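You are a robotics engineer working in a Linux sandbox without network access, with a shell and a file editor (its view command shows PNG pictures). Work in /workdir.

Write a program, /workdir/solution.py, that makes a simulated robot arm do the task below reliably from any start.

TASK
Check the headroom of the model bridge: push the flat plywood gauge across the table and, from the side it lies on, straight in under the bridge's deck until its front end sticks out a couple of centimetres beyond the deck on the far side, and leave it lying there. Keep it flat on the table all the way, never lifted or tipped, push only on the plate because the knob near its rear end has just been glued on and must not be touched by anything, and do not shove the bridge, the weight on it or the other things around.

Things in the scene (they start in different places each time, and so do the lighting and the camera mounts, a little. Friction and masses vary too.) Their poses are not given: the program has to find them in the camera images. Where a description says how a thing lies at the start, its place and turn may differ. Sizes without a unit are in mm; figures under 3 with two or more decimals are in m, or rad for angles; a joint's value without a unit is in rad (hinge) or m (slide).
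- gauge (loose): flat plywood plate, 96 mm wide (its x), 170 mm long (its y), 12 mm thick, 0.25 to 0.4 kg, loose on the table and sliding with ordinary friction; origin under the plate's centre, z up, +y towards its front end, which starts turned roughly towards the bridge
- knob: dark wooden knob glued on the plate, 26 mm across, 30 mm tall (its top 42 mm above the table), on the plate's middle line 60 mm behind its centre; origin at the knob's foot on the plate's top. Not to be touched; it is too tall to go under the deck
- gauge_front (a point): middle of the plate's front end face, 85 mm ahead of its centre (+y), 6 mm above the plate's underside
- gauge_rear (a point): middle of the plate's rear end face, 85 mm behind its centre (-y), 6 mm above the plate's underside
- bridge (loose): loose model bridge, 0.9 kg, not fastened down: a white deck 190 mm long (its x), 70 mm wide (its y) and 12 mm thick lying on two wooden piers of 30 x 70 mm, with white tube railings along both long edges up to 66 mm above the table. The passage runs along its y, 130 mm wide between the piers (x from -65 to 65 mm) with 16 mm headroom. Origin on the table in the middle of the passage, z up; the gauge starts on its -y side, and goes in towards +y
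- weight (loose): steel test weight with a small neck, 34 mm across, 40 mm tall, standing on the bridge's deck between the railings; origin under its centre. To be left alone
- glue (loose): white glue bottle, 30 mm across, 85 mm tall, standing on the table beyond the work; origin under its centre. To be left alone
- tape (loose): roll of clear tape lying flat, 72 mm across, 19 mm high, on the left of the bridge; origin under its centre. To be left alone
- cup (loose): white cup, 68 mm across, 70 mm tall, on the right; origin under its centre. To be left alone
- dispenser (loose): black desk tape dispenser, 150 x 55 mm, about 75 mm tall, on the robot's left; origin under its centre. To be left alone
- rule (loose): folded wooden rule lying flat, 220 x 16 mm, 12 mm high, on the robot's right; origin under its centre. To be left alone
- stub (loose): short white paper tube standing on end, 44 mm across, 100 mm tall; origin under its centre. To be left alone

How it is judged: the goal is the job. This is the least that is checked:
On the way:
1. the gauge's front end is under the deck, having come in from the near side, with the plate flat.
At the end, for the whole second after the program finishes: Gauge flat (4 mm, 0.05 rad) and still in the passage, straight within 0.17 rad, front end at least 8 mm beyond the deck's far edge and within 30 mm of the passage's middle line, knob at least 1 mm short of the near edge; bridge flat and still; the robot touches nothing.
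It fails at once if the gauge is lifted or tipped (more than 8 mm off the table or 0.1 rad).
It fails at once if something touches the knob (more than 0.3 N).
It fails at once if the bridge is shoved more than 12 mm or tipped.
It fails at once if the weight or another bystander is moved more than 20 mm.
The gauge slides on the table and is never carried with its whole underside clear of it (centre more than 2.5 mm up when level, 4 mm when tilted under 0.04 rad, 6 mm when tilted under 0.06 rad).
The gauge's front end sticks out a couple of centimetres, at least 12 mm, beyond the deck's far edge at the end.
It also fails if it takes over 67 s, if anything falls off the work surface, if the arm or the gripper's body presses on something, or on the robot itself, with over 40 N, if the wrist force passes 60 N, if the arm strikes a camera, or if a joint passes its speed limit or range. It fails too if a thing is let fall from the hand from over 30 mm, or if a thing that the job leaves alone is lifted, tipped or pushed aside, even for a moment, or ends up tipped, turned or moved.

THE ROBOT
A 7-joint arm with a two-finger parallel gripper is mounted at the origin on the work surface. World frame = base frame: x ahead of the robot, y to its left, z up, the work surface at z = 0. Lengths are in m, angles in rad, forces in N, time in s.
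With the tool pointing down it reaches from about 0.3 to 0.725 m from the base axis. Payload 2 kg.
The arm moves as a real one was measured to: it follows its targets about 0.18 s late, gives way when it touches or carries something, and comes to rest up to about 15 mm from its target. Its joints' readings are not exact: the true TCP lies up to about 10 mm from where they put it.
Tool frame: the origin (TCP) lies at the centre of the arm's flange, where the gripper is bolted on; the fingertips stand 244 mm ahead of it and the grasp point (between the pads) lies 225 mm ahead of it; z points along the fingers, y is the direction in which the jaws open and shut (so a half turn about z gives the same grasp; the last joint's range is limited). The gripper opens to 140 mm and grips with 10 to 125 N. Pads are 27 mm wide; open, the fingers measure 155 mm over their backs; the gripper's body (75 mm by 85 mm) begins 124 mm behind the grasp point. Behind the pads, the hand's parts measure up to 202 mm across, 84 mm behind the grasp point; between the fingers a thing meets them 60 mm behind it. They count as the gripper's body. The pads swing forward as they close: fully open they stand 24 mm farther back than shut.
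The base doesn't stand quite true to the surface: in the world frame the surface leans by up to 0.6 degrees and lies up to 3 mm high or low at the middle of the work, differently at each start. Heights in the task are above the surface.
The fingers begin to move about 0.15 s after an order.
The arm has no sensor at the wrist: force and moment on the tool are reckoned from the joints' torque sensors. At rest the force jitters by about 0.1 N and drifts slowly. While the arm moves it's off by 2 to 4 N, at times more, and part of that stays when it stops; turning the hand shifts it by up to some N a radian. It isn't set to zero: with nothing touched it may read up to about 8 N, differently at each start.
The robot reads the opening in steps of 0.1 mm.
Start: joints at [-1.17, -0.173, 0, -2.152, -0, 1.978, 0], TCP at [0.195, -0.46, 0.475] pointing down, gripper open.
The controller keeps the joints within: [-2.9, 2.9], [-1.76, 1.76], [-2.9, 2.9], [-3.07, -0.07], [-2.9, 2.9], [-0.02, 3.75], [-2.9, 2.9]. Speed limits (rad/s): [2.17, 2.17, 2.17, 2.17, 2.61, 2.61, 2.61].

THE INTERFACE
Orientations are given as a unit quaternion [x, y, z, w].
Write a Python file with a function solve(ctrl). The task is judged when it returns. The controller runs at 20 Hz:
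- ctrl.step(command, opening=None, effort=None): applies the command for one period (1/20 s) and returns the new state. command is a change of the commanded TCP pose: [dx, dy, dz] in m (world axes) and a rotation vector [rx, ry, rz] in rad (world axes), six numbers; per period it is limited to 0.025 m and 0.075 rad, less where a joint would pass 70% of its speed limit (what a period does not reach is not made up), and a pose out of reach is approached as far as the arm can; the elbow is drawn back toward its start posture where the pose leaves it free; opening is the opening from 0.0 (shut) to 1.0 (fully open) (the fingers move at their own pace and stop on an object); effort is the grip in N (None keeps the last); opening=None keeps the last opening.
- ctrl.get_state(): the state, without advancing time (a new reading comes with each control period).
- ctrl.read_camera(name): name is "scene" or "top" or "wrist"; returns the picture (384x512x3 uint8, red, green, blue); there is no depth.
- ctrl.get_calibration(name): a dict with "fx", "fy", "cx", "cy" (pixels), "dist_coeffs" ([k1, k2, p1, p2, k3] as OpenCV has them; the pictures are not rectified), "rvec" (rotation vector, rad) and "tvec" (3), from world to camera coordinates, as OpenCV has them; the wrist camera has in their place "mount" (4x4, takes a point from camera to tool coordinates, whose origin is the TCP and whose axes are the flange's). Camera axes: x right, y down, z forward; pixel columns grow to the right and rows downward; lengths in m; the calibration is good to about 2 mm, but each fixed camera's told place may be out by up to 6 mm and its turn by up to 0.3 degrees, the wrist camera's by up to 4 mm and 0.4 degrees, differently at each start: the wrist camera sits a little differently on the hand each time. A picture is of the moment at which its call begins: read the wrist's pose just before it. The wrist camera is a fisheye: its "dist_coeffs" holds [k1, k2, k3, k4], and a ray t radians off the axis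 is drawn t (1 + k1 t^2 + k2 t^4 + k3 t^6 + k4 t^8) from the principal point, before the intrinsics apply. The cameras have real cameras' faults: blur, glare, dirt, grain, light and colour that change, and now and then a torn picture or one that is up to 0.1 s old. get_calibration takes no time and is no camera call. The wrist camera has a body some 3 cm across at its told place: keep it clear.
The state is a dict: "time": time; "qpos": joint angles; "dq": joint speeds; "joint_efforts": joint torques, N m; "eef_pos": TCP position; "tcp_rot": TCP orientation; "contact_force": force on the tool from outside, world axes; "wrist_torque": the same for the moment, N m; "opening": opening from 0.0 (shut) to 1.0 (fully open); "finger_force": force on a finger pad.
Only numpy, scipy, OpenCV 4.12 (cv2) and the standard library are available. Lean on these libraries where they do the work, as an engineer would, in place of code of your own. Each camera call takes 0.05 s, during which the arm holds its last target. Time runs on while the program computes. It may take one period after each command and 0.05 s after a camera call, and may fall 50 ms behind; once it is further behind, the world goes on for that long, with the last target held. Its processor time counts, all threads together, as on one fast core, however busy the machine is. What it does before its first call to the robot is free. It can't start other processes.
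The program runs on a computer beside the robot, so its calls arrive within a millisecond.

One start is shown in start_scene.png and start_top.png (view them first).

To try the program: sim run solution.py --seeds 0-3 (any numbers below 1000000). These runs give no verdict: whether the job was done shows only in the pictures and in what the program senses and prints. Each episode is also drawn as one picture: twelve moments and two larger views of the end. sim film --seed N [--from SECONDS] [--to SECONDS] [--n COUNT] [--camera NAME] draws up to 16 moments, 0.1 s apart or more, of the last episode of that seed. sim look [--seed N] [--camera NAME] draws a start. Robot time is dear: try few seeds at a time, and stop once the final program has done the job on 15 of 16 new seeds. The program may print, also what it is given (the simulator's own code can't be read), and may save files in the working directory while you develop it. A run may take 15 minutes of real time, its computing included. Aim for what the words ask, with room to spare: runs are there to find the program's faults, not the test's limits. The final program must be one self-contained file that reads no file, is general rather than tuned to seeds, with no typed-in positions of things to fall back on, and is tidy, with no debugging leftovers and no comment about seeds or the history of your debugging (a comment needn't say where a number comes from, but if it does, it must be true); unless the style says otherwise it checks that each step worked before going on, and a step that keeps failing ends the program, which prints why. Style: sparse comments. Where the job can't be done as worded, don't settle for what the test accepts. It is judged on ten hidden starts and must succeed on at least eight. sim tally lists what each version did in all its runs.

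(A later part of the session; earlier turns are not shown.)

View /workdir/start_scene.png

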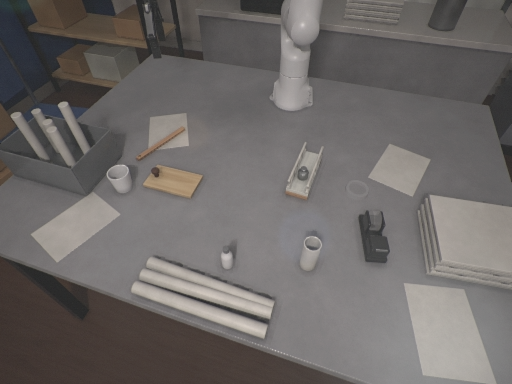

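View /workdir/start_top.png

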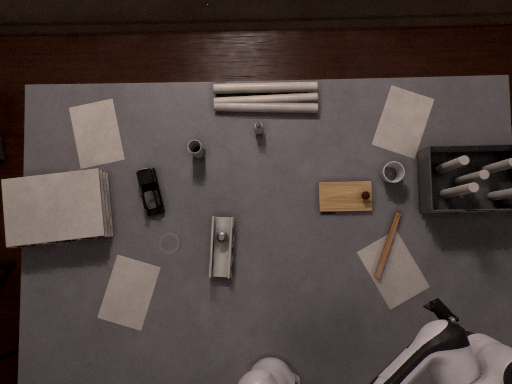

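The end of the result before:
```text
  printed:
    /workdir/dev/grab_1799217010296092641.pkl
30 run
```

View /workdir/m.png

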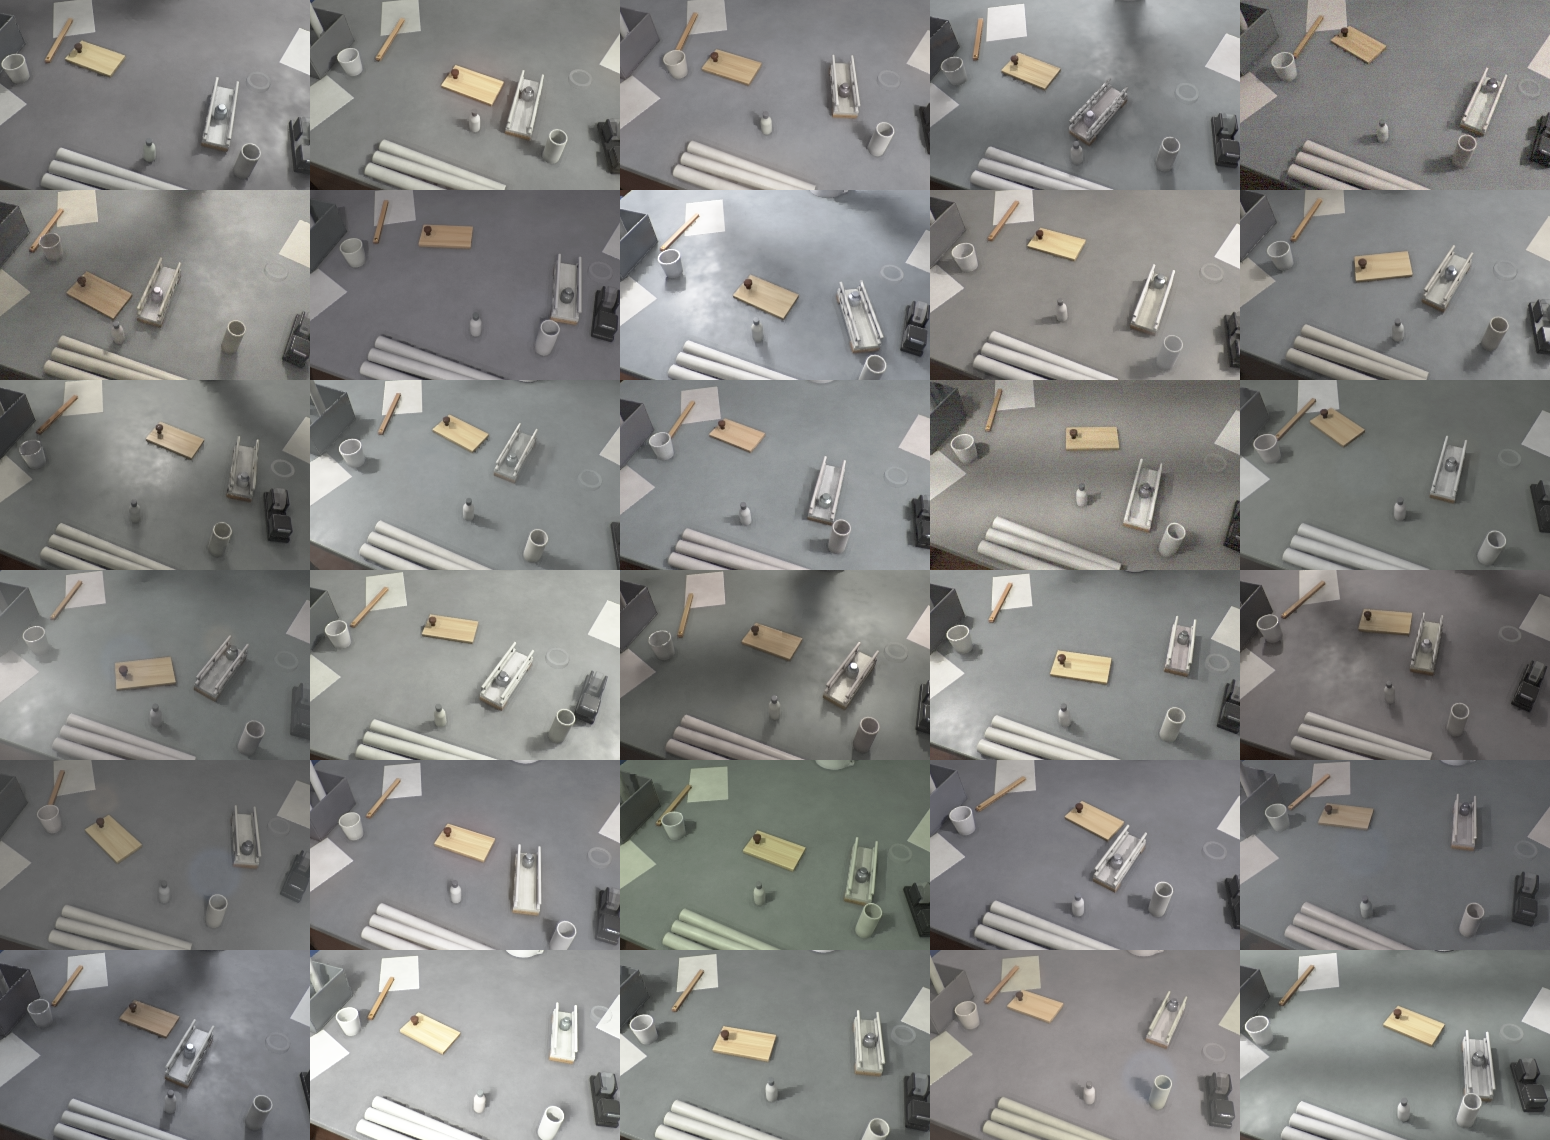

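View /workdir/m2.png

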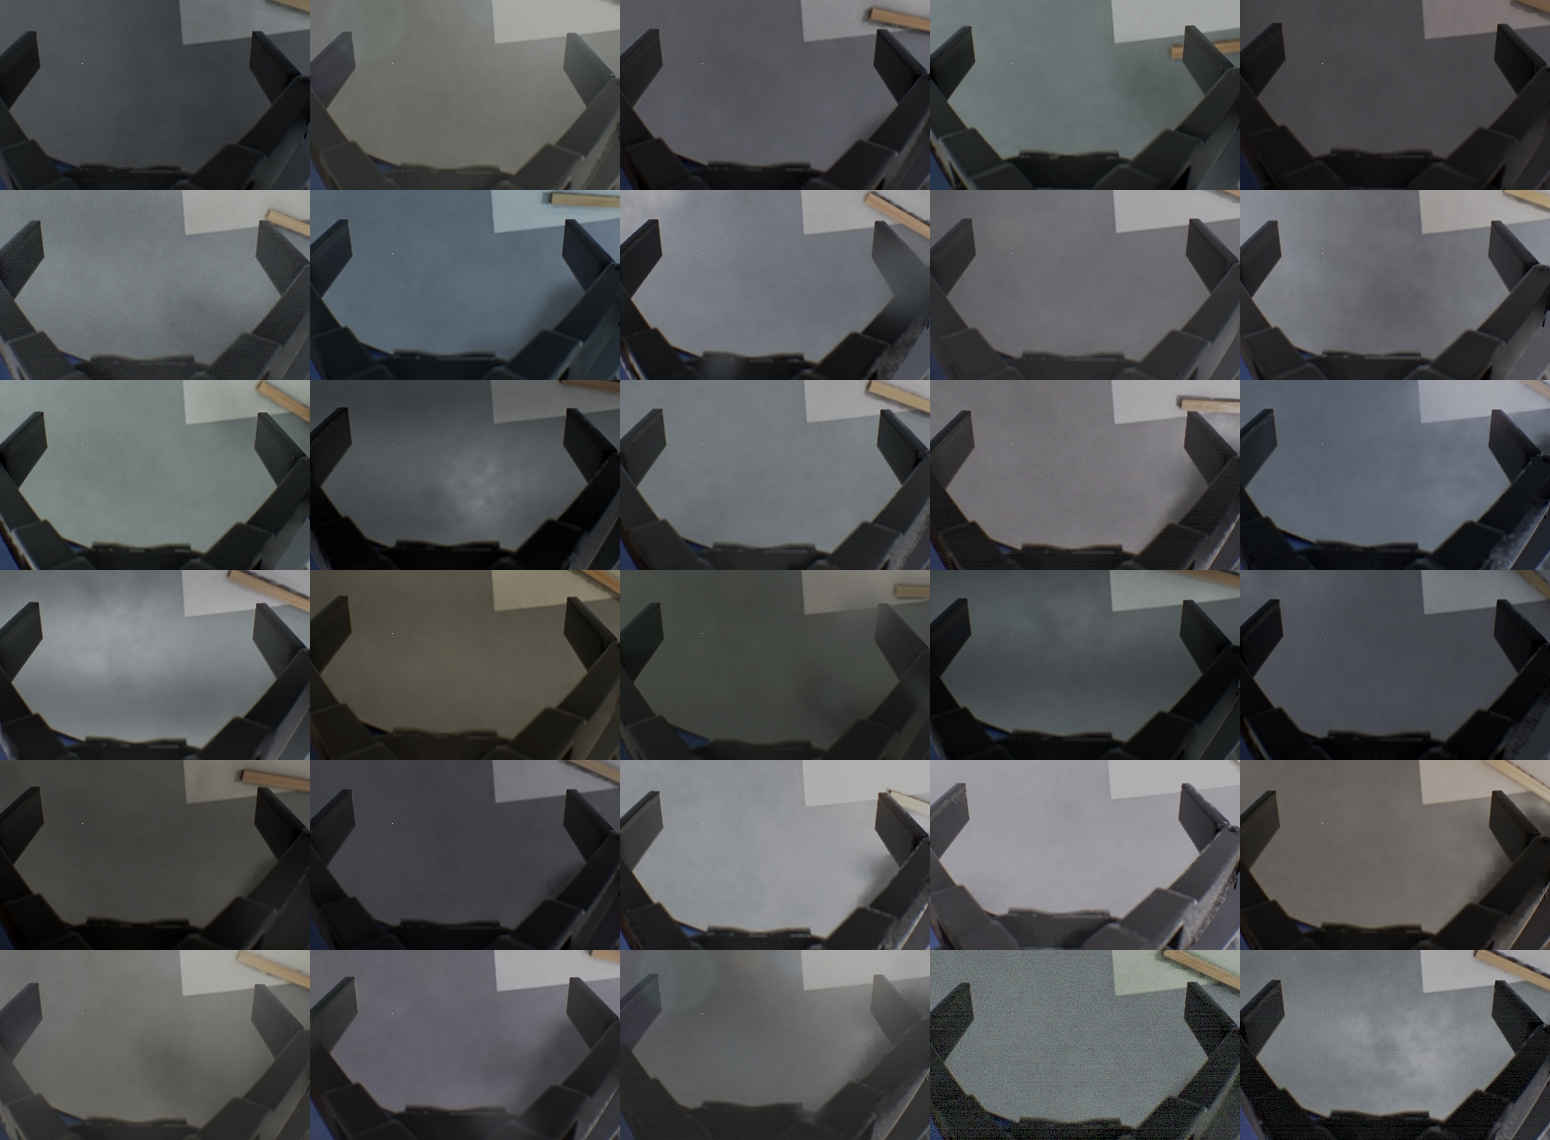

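```bash
cd /workdir; cat > solution.py <<'E'
"""Push the plywood gauge in under the model bridge with the two fingertips.

The fixed cameras find everything roughly, the wrist camera measures gauge and
bridge, and a planner chains pushes on the plate's rear and side faces in which
both fingers stay on the plate without slipping. A planar pose is (x, y, turn).
"""
from collections import namedtuple

import cv2
import numpy as np
from scipy.optimize import least_squares
from scipy.spatial.transform import Rotation

cv2.setNumThreads(1)

PLATE_X, PLATE_Y, PLATE_TOP = 0.048, 0.085, 0.012
DECK_X, DECK_Y, DECK_TOP, PASSAGE_X = 0.095, 0.035, 0.028, 0.065
RAIL_Z, RAIL_TOP = 0.062, 0.066
PAD_HALF, PAD_THICK, FULL_OPENING = 0.0135, 0.0075, 0.140

STICK_OUT = 0.021
GOAL_Y = DECK_Y + STICK_OUT - PLATE_Y
TRAVEL_HEIGHT, PUSH_HEIGHT = 0.120, 0.0045
STAND_OFF = 0.009
PUSH_SPEED, ENTRY_SPEED = 0.075, 0.045
FINGER_FRICTION = 0.55
PERIOD = 0.05
LAST_PUSH_START = 54.0

# normal: direction of the push in the plate's frame; turn: hand's turn on the plate.
Face = namedtuple("Face", "name normal depth turn opening camera_leads")
FACES = (
    Face("rear", np.array([0.0, 1.0]), PLATE_Y, 0.0, 0.072, True),
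    Face("right", np.array([-1.0, 0.0]), PLATE_X, np.pi / 2, 0.100, True),
    Face("left", np.array([1.0, 0.0]), PLATE_X, np.pi / 2, 0.100, False),
)
REAR = 0


class Failure(Exception):
    pass


# ---------------------------------------------------------------- geometry

def wrap(angle):
    return (angle + np.pi) % (2 * np.pi) - np.pi


def stack(*columns):
    return np.stack(np.broadcast_arrays(*columns), axis=-1)


def place(pose, point):
    c, s = np.cos(pose[..., 2]), np.sin(pose[..., 2])
    x, y = point[..., 0], point[..., 1]
    return stack(pose[..., 0] + c * x - s * y, pose[..., 1] + s * x + c * y)


def compose(a, b):
    a, b = np.asarray(a, float), np.asarray(b, float)
    xy = place(a, b)
    return stack(xy[..., 0], xy[..., 1], a[..., 2] + b[..., 2])


def invert(pose):
    return compose(pose * [0, 0, -1], pose * [-1, -1, 0])


def between(a, b):
    pose = compose(invert(a), b)
    pose[..., 2] = wrap(pose[..., 2])
    return pose


def arc_end(twist):
    half = twist[..., 2] / 2
    chord = place(stack(0.0, 0.0, half), twist) * np.sinc(half / np.pi)[..., None]
    return stack(chord[..., 0], chord[..., 1], twist[..., 2])


def arc_twist(pose):
    half = pose[..., 2] / 2
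    run = place(stack(0.0, 0.0, -half), pose) / np.sinc(half / np.pi)[..., None]
    return stack(run[..., 0], run[..., 1], pose[..., 2])


def arc_poses(start, twist, count):
    share = np.linspace(0, 1, count)[:, None]
    return compose(start[..., None, :], arc_end(twist[..., None, :] * share))


def finger_length(opening):
    swing = opening / 0.2 - 0.049
    return 0.144 + 0.1 * np.sqrt(1 - swing ** 2)


def hand_on(face, gap=0.0):
    return np.r_[-face.normal * (face.depth + PAD_HALF + gap), face.turn]


def box_edges(half_x, half_y, z, spacing, ends=True, sides=True):
    """Samples (x, y, z, outward normal) along a level rectangle."""
    def along(half):
        count = max(int(2 * half / spacing), 2)
        return half * ((np.arange(count) + 0.5) * 2 / count - 1)
    rows = []
    for sign in (-1, 1):
        if sides:
            rows.append(stack(sign * half_x, along(half_y), z, sign, 0))
        if ends:
            rows.append(stack(along(half_x), sign * half_y, z, 0, sign))
    return np.vstack(rows)


def rim_edges(radius, z):
    angle = np.linspace(0, 2 * np.pi, 16, endpoint=False)
    c, s = np.cos(angle), np.sin(angle)
    return np.vstack([stack((radius + side * 0.003) * c, (radius + side * 0.003) * s, z, side * c, side * s)
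                      for side in (-1, 1)])


def plate_edges(spacing):
    return box_edges(PLATE_X, PLATE_Y, PLATE_TOP, spacing)


def bridge_edges(spacing):
    return np.vstack([box_edges(DECK_X, DECK_Y, RAIL_Z, 1.5 * spacing, sides=False),
                      box_edges(DECK_X, 0.022, DECK_TOP, spacing / 2, ends=False)])


def edge_points(edges, pose, level):
    """World points of the samples, and points a millimetre along their edges."""
    z = edges[:, 2:3] + level
    ahead = edges[:, :2] + 0.001 * stack(-edges[:, 4], edges[:, 3])
    return np.hstack([place(pose, edges), z]), np.hstack([place(pose, ahead), z])


# ------------------------------------------------------------------ vision

class View:
    """One picture, with the camera's pose (4x4, world to camera)."""

    def __init__(self, picture, calibration, extrinsic, fisheye=False):
        c = calibration
        self.matrix = np.array([[c["fx"], 0, c["cx"]], [0, c["fy"], c["cy"]], [0, 0, 1]])
        self.distortion = np.asarray(c["dist_coeffs"], float)
        self.extrinsic, self.lens = extrinsic, cv2.fisheye if fisheye else cv2
        self.centre = np.linalg.inv(extrinsic)[:3, 3]
        table = np.median(picture[100:300:6, 100:400:6], axis=(0, 1)) + 5
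        rgb = cv2.GaussianBlur(picture.astype(np.float32), (0, 0), 0.7) / table.astype(np.float32)
        self.white = (rgb[..., 0] + rgb[..., 1] + rgb[..., 2]) / 3
        self.wood = rgb[..., 0] - 0.75 * rgb[..., 2]
        self.orange = rgb[..., 0] - rgb[..., 2]

    def project(self, points):
        local = points @ self.extrinsic[:3, :3].T + self.extrinsic[:3, 3]
        return self.lens.projectPoints(local[:, None], np.zeros(3), np.zeros(3),
                                       self.matrix, self.distortion)[0][:, 0]

    def rectify(self, channel, grid, z):
        to_world = np.array([[grid.cell, 0, grid.x], [0, grid.cell, grid.y], [0, 0, z], [0, 0, 1]])
        homography = np.linalg.inv((self.extrinsic @ to_world)[:3])
        maps = self.lens.initUndistortRectifyMap(self.matrix, self.distortion, homography, np.eye(3),
                                                 (grid.columns, grid.rows), cv2.CV_32FC1)
        return cv2.remap(getattr(self, channel), *maps, cv2.INTER_LINEAR, borderMode=cv2.BORDER_REPLICATE)

    def crossing(self, points, z):
        share = (z - self.centre[2]) / (points[:, 2:3] - self.centre[2])
        return self.centre + (points - self.centre) * share


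class Grid:
    """A raster on the table: columns along x, rows along y."""

    def __init__(self, low, high, cell):
        (self.x, self.y), self.cell = low, cell
        self.columns, self.rows = np.ceil(np.subtract(high, low) / cell).astype(int).tolist()
        self.points = stack(self.x + cell * np.arange(self.columns),
                            self.y + cell * np.arange(self.rows)[:, None])

    def read(self, raster, points):
        index = np.rint((points - [self.x, self.y]) / self.cell).astype(int)
        return raster[index[..., 1].clip(0, self.rows - 1), index[..., 0].clip(0, self.columns - 1)]

    def box_distance(self, pose, half_x, half_y):
        excess = np.abs(place(invert(pose), self.points)) - [half_x, half_y]
        return np.linalg.norm(excess.clip(0), axis=-1) + excess.max(axis=-1).clip(None, 0)

    def disc_distance(self, centre, radius):
        return np.linalg.norm(self.points - centre[:2], axis=-1) - radius


WORK_AREA = Grid((0.22, -0.56), (0.88, 0.46), 0.003)


def locate(views, channel, edges, grid, turns, allowed=None):
    """Best pose of an edge template. The first view places it, the others back it up."""
    pad = int(np.hypot(edges[:, 0], edges[:, 1]).max() / grid.cell) + 2
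    layers = []
    for view in views:
        layers.append({})
        for z in np.unique(edges[:, 2]):
            flat = cv2.GaussianBlur(view.rectify(channel, grid, z), (0, 0), 0.7)
            gx, gy = (cv2.Sobel(flat, cv2.CV_32F, d, 1 - d, scale=-1 / 8) for d in (1, 0))
            size = np.sqrt(gx * gx + gy * gy + 0.04 ** 2)
            layers[-1][z] = np.pad(gx / size, pad), np.pad(gy / size, pad)
    best = -np.inf, None
    for turn in turns:
        spin = np.array([0, 0, turn])
        cells = np.rint(place(spin, edges) / grid.cell).astype(int) + pad
        normals = place(spin, edges[:, 3:]).tolist()
        total = 0
        for k, layer in enumerate(layers):
            score = np.zeros((grid.rows, grid.columns), np.float32)
            for (column, row), z, normal in zip(cells, edges[:, 2], normals):
                for gradient, weight in zip(layer[z], normal):
                    cv2.scaleAdd(gradient[row:row + grid.rows, column:column + grid.columns], weight, score, score)
            total = total + (cv2.dilate(score, np.ones((9, 9))) if k else score)
        if allowed is not None:
            total = total * allowed
        peak = np.unravel_index(total.argmax(), total.shape)
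        if total[peak] > best[0]:
            best = total[peak], np.r_[grid.points[peak], turn]
    return best[1], best[0] / (len(edges) * len(views))


def fit_edges(view, channel, model, start, spread, reaches):
    """Fit model(parameters) to edges that fall from bright on their left to dark on their right.

    Returns the parameters and the share of samples that lie on such an edge.
    """
    values = np.array(start, float)
    for reach in reaches:
        points, ahead = model(values)
        pixels = view.project(points)
        tangent = pixels - view.project(ahead)
        normal = stack(tangent[:, 1], -tangent[:, 0]) / np.linalg.norm(tangent, axis=1, keepdims=True)
        offsets = np.arange(-reach - 1, reach + 1.25, 0.5)
        probes = (pixels[:, None] + offsets[:, None] * normal[:, None]).astype(np.float32)
        profile = cv2.remap(channel, probes, None, cv2.INTER_LINEAR, borderMode=cv2.BORDER_REPLICATE)
        fall = profile[:, :-4] - profile[:, 4:]
        peak = fall.argmax(axis=1).clip(1, fall.shape[1] - 2)
        before, top, after = (fall[np.arange(len(fall)), peak + k] for k in (-1, 0, 1))
        found = offsets[peak + 2] + 0.25 * (before - after) / np.minimum(before - 2 * top + after, -1e-6)
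        inside = np.all((pixels > 4) & (pixels < np.array(channel.shape[::-1]) - 5), axis=1)
        good = inside & (top > 0.04) & (top >= np.maximum(before, after))
        if good.sum() < 10:
            return values, 0.0
        slope = stack(*[np.sum((view.project(model(values + step)[0]) - pixels) * normal, axis=1) / 0.01
                        for step in np.diag(spread) * 0.01])[good]
        matrix = np.vstack([slope, 0.5 * np.eye(len(values))])
        wanted = np.r_[found[good], 0.5 * (start - values) / spread]
        result = least_squares(lambda x: matrix @ x - wanted, np.zeros(len(values)), lambda x: matrix.copy(),
                               loss="cauchy", f_scale=reach / 4, max_nfev=20)
        values = values + result.x * spread
    return values, np.sum(np.abs(result.fun[:good.sum()]) < 1.2) / inside.sum()


def fit_pose(view, channel, edges, pose, level, spread, reaches):
    values, quality = fit_edges(view, getattr(view, channel), lambda v: edge_points(edges, v[:3], v[3]),
                                np.r_[pose, level], np.array(spread), reaches)
    return values[:3], values[3], quality


def fixed_view(ctrl, name):
    calibration = ctrl.get_calibration(name)
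    extrinsic = np.eye(4)
    extrinsic[:3, :3] = Rotation.from_rotvec(calibration["rvec"]).as_matrix()
    extrinsic[:3, 3] = calibration["tvec"]
    return View(np.median([ctrl.read_camera(name) for _ in range(3)], axis=0), calibration, extrinsic)


def find_bottles(views, allowed):
    """Small upright things: blobs that both cameras see at the same place above the table."""
    maps = [np.sqrt(cv2.cornerMinEigenVal(view.rectify("white", WORK_AREA, 0.06), 11).clip(0)) for view in views]
    score = cv2.GaussianBlur(np.sqrt(maps[0] * maps[1]), (0, 0), 2)
    peaks = allowed & (score == cv2.dilate(score, np.ones((15, 15))))
    return WORK_AREA.points[peaks & (score > 0.7 * score[peaks].max())]


def survey(ctrl):
    views = [fixed_view(ctrl, "top"), fixed_view(ctrl, "scene")]
    grid, things = WORK_AREA, {}
    radius = np.linalg.norm(grid.points, axis=-1)
    free = (radius > 0.3) & (radius < 0.83) & (grid.points[..., 0] < 0.82)
    turns = np.radians(np.arange(-90, 90, 4))
    boxes = (("gauge", "orange", plate_edges(0.02), PLATE_X, PLATE_Y),
             ("rule", "orange", box_edges(0.008, 0.110, 0.012, 0.02), 0.008, 0.110),
             ("bridge", "white", bridge_edges(0.016), DECK_X, DECK_Y))
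    for name, channel, edges, half_x, half_y in boxes:
        pose, score = locate(views, channel, edges, grid, turns, free)
        if score < 0.3:
            raise Failure(f"the fixed cameras do not show the {name}")
        things[name] = fit_pose(views[0], channel, edges, pose, 0.0, (0.005, 0.005, 0.05, 1e-5), (2.5, 2))[0]
        free &= grid.box_distance(things[name], half_x, half_y) > 0.025
    for name, rim, height in (("cup", 0.033, 0.070), ("stub", 0.021, 0.100)):
        things[name] = locate(views, "white", rim_edges(rim, height), grid, [0.0], free)[0]
        free &= grid.disc_distance(things[name], rim) > 0.025
    things["bottles"] = find_bottles(views, free)
    gauge, bridge = things["gauge"], things["bridge"]
    if between(bridge, gauge)[1] > 0:
        bridge[2] = wrap(bridge[2] + np.pi)
    if between(gauge, bridge)[1] < 0:
        gauge[2] = wrap(gauge[2] + np.pi)
    return things


class WristCamera:
    def __init__(self, ctrl):
        self.ctrl = ctrl
        self.calibration = ctrl.get_calibration("wrist")
        self.mount = np.array(self.calibration["mount"], float)

    def calibrate(self):
        """Shift the mount until the fingertips are drawn where the picture shows them."""
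        opening = self.ctrl.get_state()["opening"] * FULL_OPENING
        picture = np.median([self.ctrl.read_camera("wrist") for _ in range(3)], axis=0)
        view = View(picture, self.calibration, np.linalg.inv(self.mount), fisheye=True)
        inner, outer, tip = opening / 2, opening / 2 + PAD_THICK, finger_length(opening)
        outline = np.array([[PAD_HALF, inner, tip - 0.035], [PAD_HALF, inner, tip], [-PAD_HALF, inner, tip],
                            [-PAD_HALF, outer, tip], [-PAD_HALF, outer, tip - 0.035]])
        share = np.linspace(0.2, 0.8, 6)[:, None]
        lines = [(a, b) for side in (outline, outline[::-1] * [1, -1, 1]) for a, b in zip(side, side[1:])]
        points, ahead = (np.vstack([a + (share + lead) * (b - a) for a, b in lines]) for lead in (0, 0.05))
        shift, quality = fit_edges(view, -np.log(view.white + 0.1), lambda v: (points - v, ahead - v),
                                   np.zeros(3), np.full(3, 0.004), (10, 5, 3))
        if quality > 0.5 and np.abs(shift).max() < 0.008:
            self.mount[:3, 3] += shift
        return shift, quality

    def view(self):
        state = self.ctrl.get_state()
        picture = self.ctrl.read_camera("wrist")
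        tool = np.eye(4)
        tool[:3, :3], tool[:3, 3] = Rotation.from_quat(state["tcp_rot"]).as_matrix(), state["eef_pos"]
        view = View(picture, self.calibration, np.linalg.inv(tool @ self.mount), fisheye=True)
        view.tool, view.opening = tool, state["opening"] * FULL_OPENING
        return view

    def unhidden(self, view, edges, pose, level, bridge=None):
        """The samples that neither the hand nor the bridge hides."""
        points = edge_points(edges, pose, level)[0]
        eye = self.mount[:3, 3]
        ray = (points - view.tool[:3, 3]) @ view.tool[:3, :3] - eye
        tip = finger_length(view.opening)
        hidden = np.zeros(len(edges), bool)
        for x in (-PAD_HALF - 0.003, PAD_HALF + 0.003):
            _, y, z = (eye + ray * (x - eye[0]) / np.maximum(ray[:, :1], 1e-6)).T
            gap = np.interp(z, [0.108, 0.112, tip - 0.06], [-1, 0.02, view.opening / 2 - 0.004])
            back = view.opening / 2 + np.interp(z, [tip - 0.06, tip - 0.04], [0.06, 0.014])
            hidden |= (z < tip + 0.004) & (np.abs(y) > gap) & (np.abs(y) < back)
        if bridge is not None:
            for z in (DECK_TOP, RAIL_TOP):
                local = place(invert(bridge), view.crossing(points, level + z))
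                hidden |= np.all(np.abs(local) < [DECK_X + 0.005, DECK_Y + 0.005], axis=1)
        return edges[~hidden]


# ---------------------------------------------------------------- planning

def cone_use(twist, face):
    """How much of the fingers' friction and spacing a motion of the plate needs; 1 is all."""
    (nx, ny), use = face.normal, 0.0
    for spread in (1.0, 0.58):  # the plate may rest on its corners or on its whole underside
        fx = fy = moment = 0.0
        for x, y in spread * np.array([[1, 1], [1, -1], [-1, 1], [-1, -1]]) * [PLATE_X, PLATE_Y]:
            vx, vy = twist[..., 0] - twist[..., 2] * y, twist[..., 1] + twist[..., 2] * x
            speed = np.sqrt(vx * vx + vy * vy) + 1e-12
            fx, fy, moment = fx + vx / speed, fy + vy / speed, moment + (x * vy - y * vx) / speed
        normal, shear = np.maximum(fx * nx + fy * ny, 1e-9), fx * ny - fy * nx
        lever = (moment - face.depth * shear) / normal
        use = np.maximum.reduce([use + 0 * normal, np.abs(shear) / normal / FINGER_FRICTION,
                                 np.abs(lever) / (face.opening / 2 + PAD_THICK / 2),
                                 np.where(fx * nx + fy * ny < 0, 9.0, 0.0)])
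    return use


def arc_length(twist):
    return np.hypot(np.hypot(twist[..., 0], twist[..., 1]), 0.08 * twist[..., 2])


class Planner:
    """Chains of four arcs: a sampled one, a linking one, a sampled rear one and a straight run in."""

    USE_NOW, USE_LATER, PUSH_COST = 0.85, 0.7, 7.0
    PLATE = np.vstack([plate_edges(0.018)[:, :2], box_edges(PLATE_X, 2 * PLATE_Y, 0, 1, ends=False)[:, :2]])

    def __init__(self):
        self.random = np.random.default_rng(0)
        self.arcs = [self.sample_arcs(face) for face in FACES]

    def sample_arcs(self, face, count=12000):
        slip, bend, length = self.random.uniform([-0.5, -1, 0.1], [0.5, 1, 0.55], (count, 3)).T
        run = place(stack(0.0, 0.0, slip), face.normal) * length[:, None] ** 2
        twist = stack(run[:, 0], run[:, 1], bend * length ** 2 * 1.2 / face.depth)
        return twist[(cone_use(twist, face) < self.USE_NOW) & (np.abs(twist[:, 2]) < 0.9)]

    def set_scene(self, bridge, things):
        grid = self.grid = Grid((0.2, -0.6), (0.9, 0.5), 0.002)
        posts = [(things["cup"], 0.037), (things["stub"], 0.026)] + [(p, 0.024) for p in things["bottles"]]
        upright = np.min([grid.disc_distance(*post) for post in posts], axis=0)
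        low = np.minimum(upright, grid.box_distance(things["rule"], 0.008, 0.110))
        deck = grid.box_distance(bridge, DECK_X, DECK_Y)
        middle, half = (DECK_X + PASSAGE_X) / 2, (DECK_X - PASSAGE_X) / 2
        piers = [grid.box_distance(compose(bridge, (x, 0, 0)), half, DECK_Y) for x in (-middle, middle)]
        self.bridge = bridge
        self.plate_room = np.minimum.reduce([low] + piers)
        self.finger_room = np.minimum(low, deck)
        self.hand_room = np.minimum(upright, deck)

    def room(self, raster, poses, points):
        return self.grid.read(raster, place(poses[..., None, :], points)).min(axis=-1)

    def arc_cost(self, start, twist, face, least_room):
        """Seconds, with penalties for tight places and hard steering; infinite where blocked."""
        plate = arc_poses(start, twist, 10)
        hand = compose(np.concatenate([plate[:, :1], plate], axis=1), [hand_on(face, STAND_OFF)] + 10 * [hand_on(face)])
        fingers = stack(np.array([-1, 1])[:, None] * (face.opening + PAD_THICK) / 2, [-PAD_HALF, PAD_HALF])
        links = box_edges(face.opening / 2 + 0.032, 0.02, 0, 0.02)
        plate_room = self.room(self.plate_room, plate, self.PLATE)
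        hand_room = np.minimum(self.room(self.finger_room, hand, fingers.reshape(-1, 2)),
                               self.room(self.hand_room, hand, links)).min(axis=1)
        reach = np.hypot(hand[..., 0], hand[..., 1])
        cost = (self.motion_cost(twist, cone_use(twist, face))
                + 300 * (0.017 - plate_room.min(axis=1)).clip(0) + 100 * (0.035 - plate_room).clip(0).mean(axis=1)
                + 300 * (0.02 - hand_room).clip(0) + 150 * (reach.max(axis=1) - 0.715).clip(0))
        blocked = ((plate_room.min(axis=1) < least_room) | (hand_room < 0.006)
                   | (reach.max(axis=1) > 0.76) | (reach.min(axis=1) < 0.31))
        return np.where(blocked, np.inf, cost)

    @staticmethod
    def motion_cost(twist, use):
        return arc_length(twist) * (1 / PUSH_SPEED + 15 * use ** 2) + 2 * use ** 2

    def openings(self, gauge, count, least_room):
        twists, faces, costs = [np.zeros((1, 3))], [[-1]], [[0.0]]
        for k, face in enumerate(FACES):
            twist = self.random.choice(self.arcs[k], count)
            twists.append(twist)
            faces.append(np.full(count, k))
            costs.append(self.PUSH_COST + self.arc_cost(np.tile(gauge, (count, 1)), twist, face, least_room))
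        twists, faces, costs = map(np.concatenate, (twists, faces, costs))
        keep = np.isfinite(costs)
        return twists[keep], faces[keep], costs[keep]

    def endings(self, count, least_room):
        rear = FACES[REAR]
        slack = self.random.uniform(-1, 1, (count, 3)) * [1, 0, 1] * (self.random.random((count, 1)) < 0.4)
        goal = compose(self.bridge, [0, GOAL_Y, 0] + slack * [0.007, 0, 0.04])
        run = stack(0.0, self.random.uniform(0.06, 0.14, count) * (self.random.random(count) > 0.15), 0.0)
        curve = self.random.choice(self.arcs[REAR][cone_use(self.arcs[REAR], rear) < self.USE_LATER], count)
        curve[(self.random.random(count) < 0.2) | (run[:, 1] == 0)] = 0
        entry = compose(goal, -run)
        start = compose(entry, arc_end(-curve))
        cost = (2 * np.sum(slack ** 2, axis=1) + 30 * (0.11 - run[:, 1]).clip(0)
                + self.arc_cost(entry, run, rear, least_room)
                + self.arc_cost(start, curve, rear, least_room) * curve.any(axis=1).clip(1e-9))
        keep = np.isfinite(cost)
        return start[keep], np.stack([curve, run], axis=1)[keep], cost[keep]

    def plan(self, gauge, count):
        """The cheapest chain found, as (face index, twist) pairs, or None."""
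        least_room = min(0.009, self.room(self.plate_room, gauge, self.PLATE) - 0.002)
        first, first_face, first_cost = self.openings(gauge, count, least_room)
        target, last, last_cost = self.endings(count, least_room)
        middle = compose(gauge, arc_end(first))
        link = arc_twist(between(middle[:, None], target[None]))
        lead_in = arc_length(last).sum(axis=1)
        best_cost, best = np.inf, None
        for k, face in enumerate(FACES):
            i, j = np.nonzero(link[..., :2] @ face.normal > 0.85 * np.hypot(link[..., 0], link[..., 1]))
            use = cone_use(link[i, j], face)
            now = (first_face[i] == k) | (first_face[i] < 0)
            cost = first_cost[i] + last_cost[j] + self.PUSH_COST * (first_face[i] != k)
            if k != REAR:
                cost = np.where(lead_in[j] > 0.105, cost + self.PUSH_COST, np.inf)
            cost[use > np.where(now, self.USE_NOW, self.USE_LATER)] = np.inf
            order = np.argsort(cost + self.motion_cost(link[i, j], use))[:count]
            order = order[np.isfinite(cost[order])]
            if not len(order):
                continue
            i, j = i[order], j[order]
            cost = cost[order] + self.arc_cost(middle[i], link[i, j], face, least_room)
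            if cost.min() < best_cost:
                best_cost, i, j = cost.min(), i[cost.argmin()], j[cost.argmin()]
                best = [(first_face[i], first[i]), (k, link[i, j]), (REAR, last[j, 0]), (REAR, last[j, 1])]
        return best and [(k, twist) for k, twist in best if twist.any()]

    def next_push(self, gauge):
        """The face to push on next and the plate's path while doing so."""
        chain = self.plan(gauge, 300) or self.plan(gauge, 900)
        if not chain:
            raise Failure("no clear way to push the gauge to the passage")
        path = gauge[None]
        for k, twist in chain:
            if k != chain[0][0]:
                break
            path = np.vstack([path, arc_poses(path[-1], twist, int(arc_length(twist) / 0.002) + 2)[1:]])
        return FACES[chain[0][0]], path
E
cat > dev/t_survey.py <<'E'
import sys,time,pickle,glob,cv2,numpy as np
sys.path.insert(0,'/workdir')
import solution as S
np.set_printoptions(suppress=True,precision=3,linewidth=200)
class C:
    def __init__(s,d): s.d=d;s.k=0
    def get_calibration(s,n): return s.d['cal_'+n]
    def read_camera(s,n): s.k+=1; return s.d[n][s.k%3]
    def get_state(s): return s.d['state']
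ol=S.locate
sc=[]
def loc(*a,**k):
    r=ol(*a,**k); sc.append(r[1]); return r
S.locate=loc
I=[];T={}
for f in sorted(glob.glob('dev/g/*.pkl')):
    d=pickle.load(open(f,'rb')); c=C(d); t=time.process_time(); sc.clear()
    th=S.survey(c); t=time.process_time()-t; T[f]=th
    sh,q=S.WristCamera(c).calibrate()
    print(f[-6:-4],'%.2f'%t,np.array(sc),th['gauge'],th['bridge'],S.between(th['bridge'],th['gauge']),len(th['bottles']),(sh*1e3).round(1),'%.2f'%q)
    v=S.fixed_view(c,'top'); im=cv2.resize(d['top'][0][...,::-1],None,fx=2,fy=2)
    def dr(e,p,col):
        for u in v.project(S.edge_points(e,p,0)[0]): cv2.circle(im,tuple((u*2+.5).round().astype(int).tolist()),1,col,-1)
    dr(S.plate_edges(.01),th['gauge'],(255,0,0));dr(S.bridge_edges(.01),th['bridge'],(0,0,255));dr(S.box_edges(.008,.11,.012,.02),th['rule'],(0,255,0))
    dr(S.rim_edges(.033,.07),th['cup'],(0,255,0));dr(S.rim_edges(.021,.1),th['stub'],(255,255,0))
    for b in th['bottles']: dr(S.rim_edges(.02,.06),np.r_[b,0],(255,0,255))
    I.append(cv2.resize(im[180:620,260:900],None,fx=.6,fy=.6,interpolation=cv2.INTER_AREA))
cv2.imwrite('m.png',np.vstack([np.hstack(I[i:i+5]) for i in range(0,30,5)]))
pickle.dump(T,open('dev/things.pkl','wb'))
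E
python3 dev/t_survey.py
```

View /workdir/m.png

```text
01 0.77 [0.894 0.902 0.963 0.446 0.73 ] [ 0.517 -0.216 -0.144] [0.63  0.209 0.036] [-0.129 -0.42  -0.181] 3 [-1.5 -3.6  2.7] 0.54
02 0.68 [0.921 0.901 0.964 0.414 0.722] [ 0.59  -0.014 -0.105] [0.629 0.159 0.045] [-0.046 -0.172 -0.15 ] 3 [-2.7 -0.   1.2] 0.69
03 0.60 [0.913 0.857 0.918 0.506 0.691] [ 0.563 -0.194 -0.063] [0.547 0.166 0.292] [-0.088 -0.349 -0.354] 4 [ 0.2 -0.9  3.9] 0.69
04 0.65 [0.918 0.915 0.82  0.588 0.754] [ 0.549 -0.193 -0.167] [ 0.654  0.07  -0.334] [-0.013 -0.283  0.167] 3 [ 0.7 -0.9 -0.9] 0.62
05 0.62 [0.907 0.881 0.856 0.444 0.786] [ 0.46  -0.207 -0.296] [ 0.568  0.238 -0.138] [-0.047 -0.455 -0.158] 3 [2.9 0.3 0.5] 0.62
06 0.68 [0.866 0.85  0.923 0.469 0.606] [ 0.692 -0.146 -0.213] [ 0.644  0.026 -0.026] [ 0.053 -0.17  -0.187] 2 [-0.1  0.3  5.2] 0.50
07 0.68 [0.91  0.904 0.94  0.49  0.715] [ 0.448 -0.151  0.244] [0.565 0.253 0.1  ] [-0.157 -0.391  0.144] 4 [-0.1 -1.8  3. ] 0.65
08 0.86 [0.907 0.797 0.893 0.745 0.21 ] [ 0.64  -0.039 -0.182] [0.644 0.227 0.423] [-0.113 -0.241 -0.606] 4 [-0.9 -1.8  2.9] 0.73
09 0.68 [0.654 0.868 0.867 0.437 0.678] [ 0.488 -0.155 -0.025] [ 0.624  0.199 -0.052] [-0.117 -0.36   0.028] 3 [0.4 1.  2.8] 0.65
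10 0.64 [0.913 0.881 0.934 0.537 0.607] [ 0.587 -0.059  0.48 ] [ 0.581  0.143 -0.184] [ 0.043 -0.198  0.665] 4 [-2.  -3.6  0.1] 0.60
11 0.64 [0.688 0.775 0.878 0.389 0.668] [ 0.437  0.005 -0.168] [0.497 0.239 0.106] [-0.085 -0.226 -0.274] 4 [-2.7  0.9  0.9] 0.65
12 0.66 [0.915 0.877 0.889 0.676 0.686] [ 0.449 -0.106 -0.239] [ 0.485  0.1   -0.085] [-0.018 -0.208 -0.154] 1 [ 1.3 -1.2  4.4] 0.62
13 0.88 [0.897 0.832 0.894 0.48  0.73 ] [ 0.47  -0.188 -0.187] [0.632 0.162 0.001] [-0.162 -0.35  -0.188] 4 [0.4 1.6 4. ] 0.65
14 0.69 [0.866 0.872 0.951 0.623 0.762] [ 0.481 -0.032  0.375] [0.657 0.177 0.042] [-0.184 -0.202  0.333] 2 [-1.4 -0.2  2.7] 0.67
15 0.74 [0.898 0.864 0.956 0.592 0.448] [ 0.484 -0.246 -0.401] [0.56  0.148 0.034] [-0.089 -0.392 -0.435] 1 [ 0.5 -4.6  4.6] 0.62
16 0.81 [0.902 0.836 0.823 0.592 0.248] [ 0.656 -0.044  0.451] [ 0.585  0.167 -0.313] [ 0.132 -0.179  0.765] 2 [-2.2 -1.3  3.8] 0.67
17 0.89 [0.873 0.852 0.919 0.399 0.736] [ 0.461 -0.087  0.082] [ 0.614  0.138 -0.273] [-0.087 -0.257  0.355] 3 [ 2.2 -1.2  4.8] 0.62
18 0.83 [0.874 0.883 0.921 0.466 0.706] [ 0.519 -0.054 -0.116] [ 0.589  0.208 -0.298] [ 0.011 -0.271  0.182] 3 [-2.1 -0.2  4.5] 0.69
19 0.71 [0.93  0.89  0.93  0.537 0.774] [ 0.619 -0.012  0.141] [0.457 0.256 0.026] [ 0.155 -0.272  0.115] 2 [-0.8 -2.9  1.8] 0.60
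20 0.73 [0.851 0.833 0.936 0.64  0.79 ] [ 0.461 -0.093  0.17 ] [0.535 0.069 0.086] [-0.087 -0.155  0.084] 2 [ 0.2 -0.7  4. ] 0.50
21 0.74 [0.89  0.761 0.926 0.575 0.708] [ 0.603 -0.133 -0.565] [0.511 0.262 0.17 ] [ 0.024 -0.404 -0.735] 3 [ 1.5 -0.3  3.3] 0.62
22 0.72 [0.907 0.904 0.931 0.443 0.191] [ 0.557 -0.049 -0.048] [0.642 0.173 0.232] [-0.134 -0.197 -0.28 ] 3 [-0.7 -0.3  1.2] 0.65
23 0.79 [0.908 0.843 0.931 0.625 0.691] [ 0.565 -0.04  -0.071] [0.565 0.227 0.11 ] [-0.03  -0.265 -0.18 ] 4 [-1.2 -0.2  5.5] 0.62
24 0.76 [0.929 0.863 0.905 0.42  0.838] [ 0.466 -0.027 -0.264] [ 0.603  0.101 -0.197] [-0.109 -0.153 -0.067] 4 [ 3.4 -4.   1.1] 0.48
25 0.81 [0.877 0.883 0.853 0.539 0.729] [ 0.505 -0.239  0.235] [0.398 0.138 0.24 ] [ 0.014 -0.392 -0.005] 1 [-1.3 -3.8  2.5] 0.69
26 0.75 [0.863 0.861 0.947 0.462 0.749] [ 0.5   -0.083 -0.16 ] [ 0.612  0.082 -0.159] [-0.085 -0.18  -0.001] 1 [-3.3 -1.9  2.7] 0.65
27 0.86 [0.852 0.894 0.917 0.497 0.624] [ 0.59  -0.153 -0.196] [0.456 0.242 0.158] [ 0.07  -0.412 -0.354] 5 [0.6 1.8 0.8] 0.56
28 0.91 [0.94  0.888 0.911 0.592 0.211] [ 0.61  -0.082  0.117] [0.509 0.262 0.215] [ 0.026 -0.357 -0.098] 3 [ 2.8 -2.4  0.6] 0.65
29 0.73 [0.873 0.834 0.803 0.459 0.643] [ 0.493 -0.258 -0.083] [ 0.422  0.183 -0.123] [ 0.124 -0.429  0.04 ] 4 [-2.  -0.6  3.9] 0.69
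30 0.82 [0.933 0.898 0.894 0.642 0.691] [ 0.49   0.021 -0.18 ] [0.596 0.231 0.233] [-0.153 -0.18  -0.413] 1 [-1.6 -1.   0.5] 0.54
```

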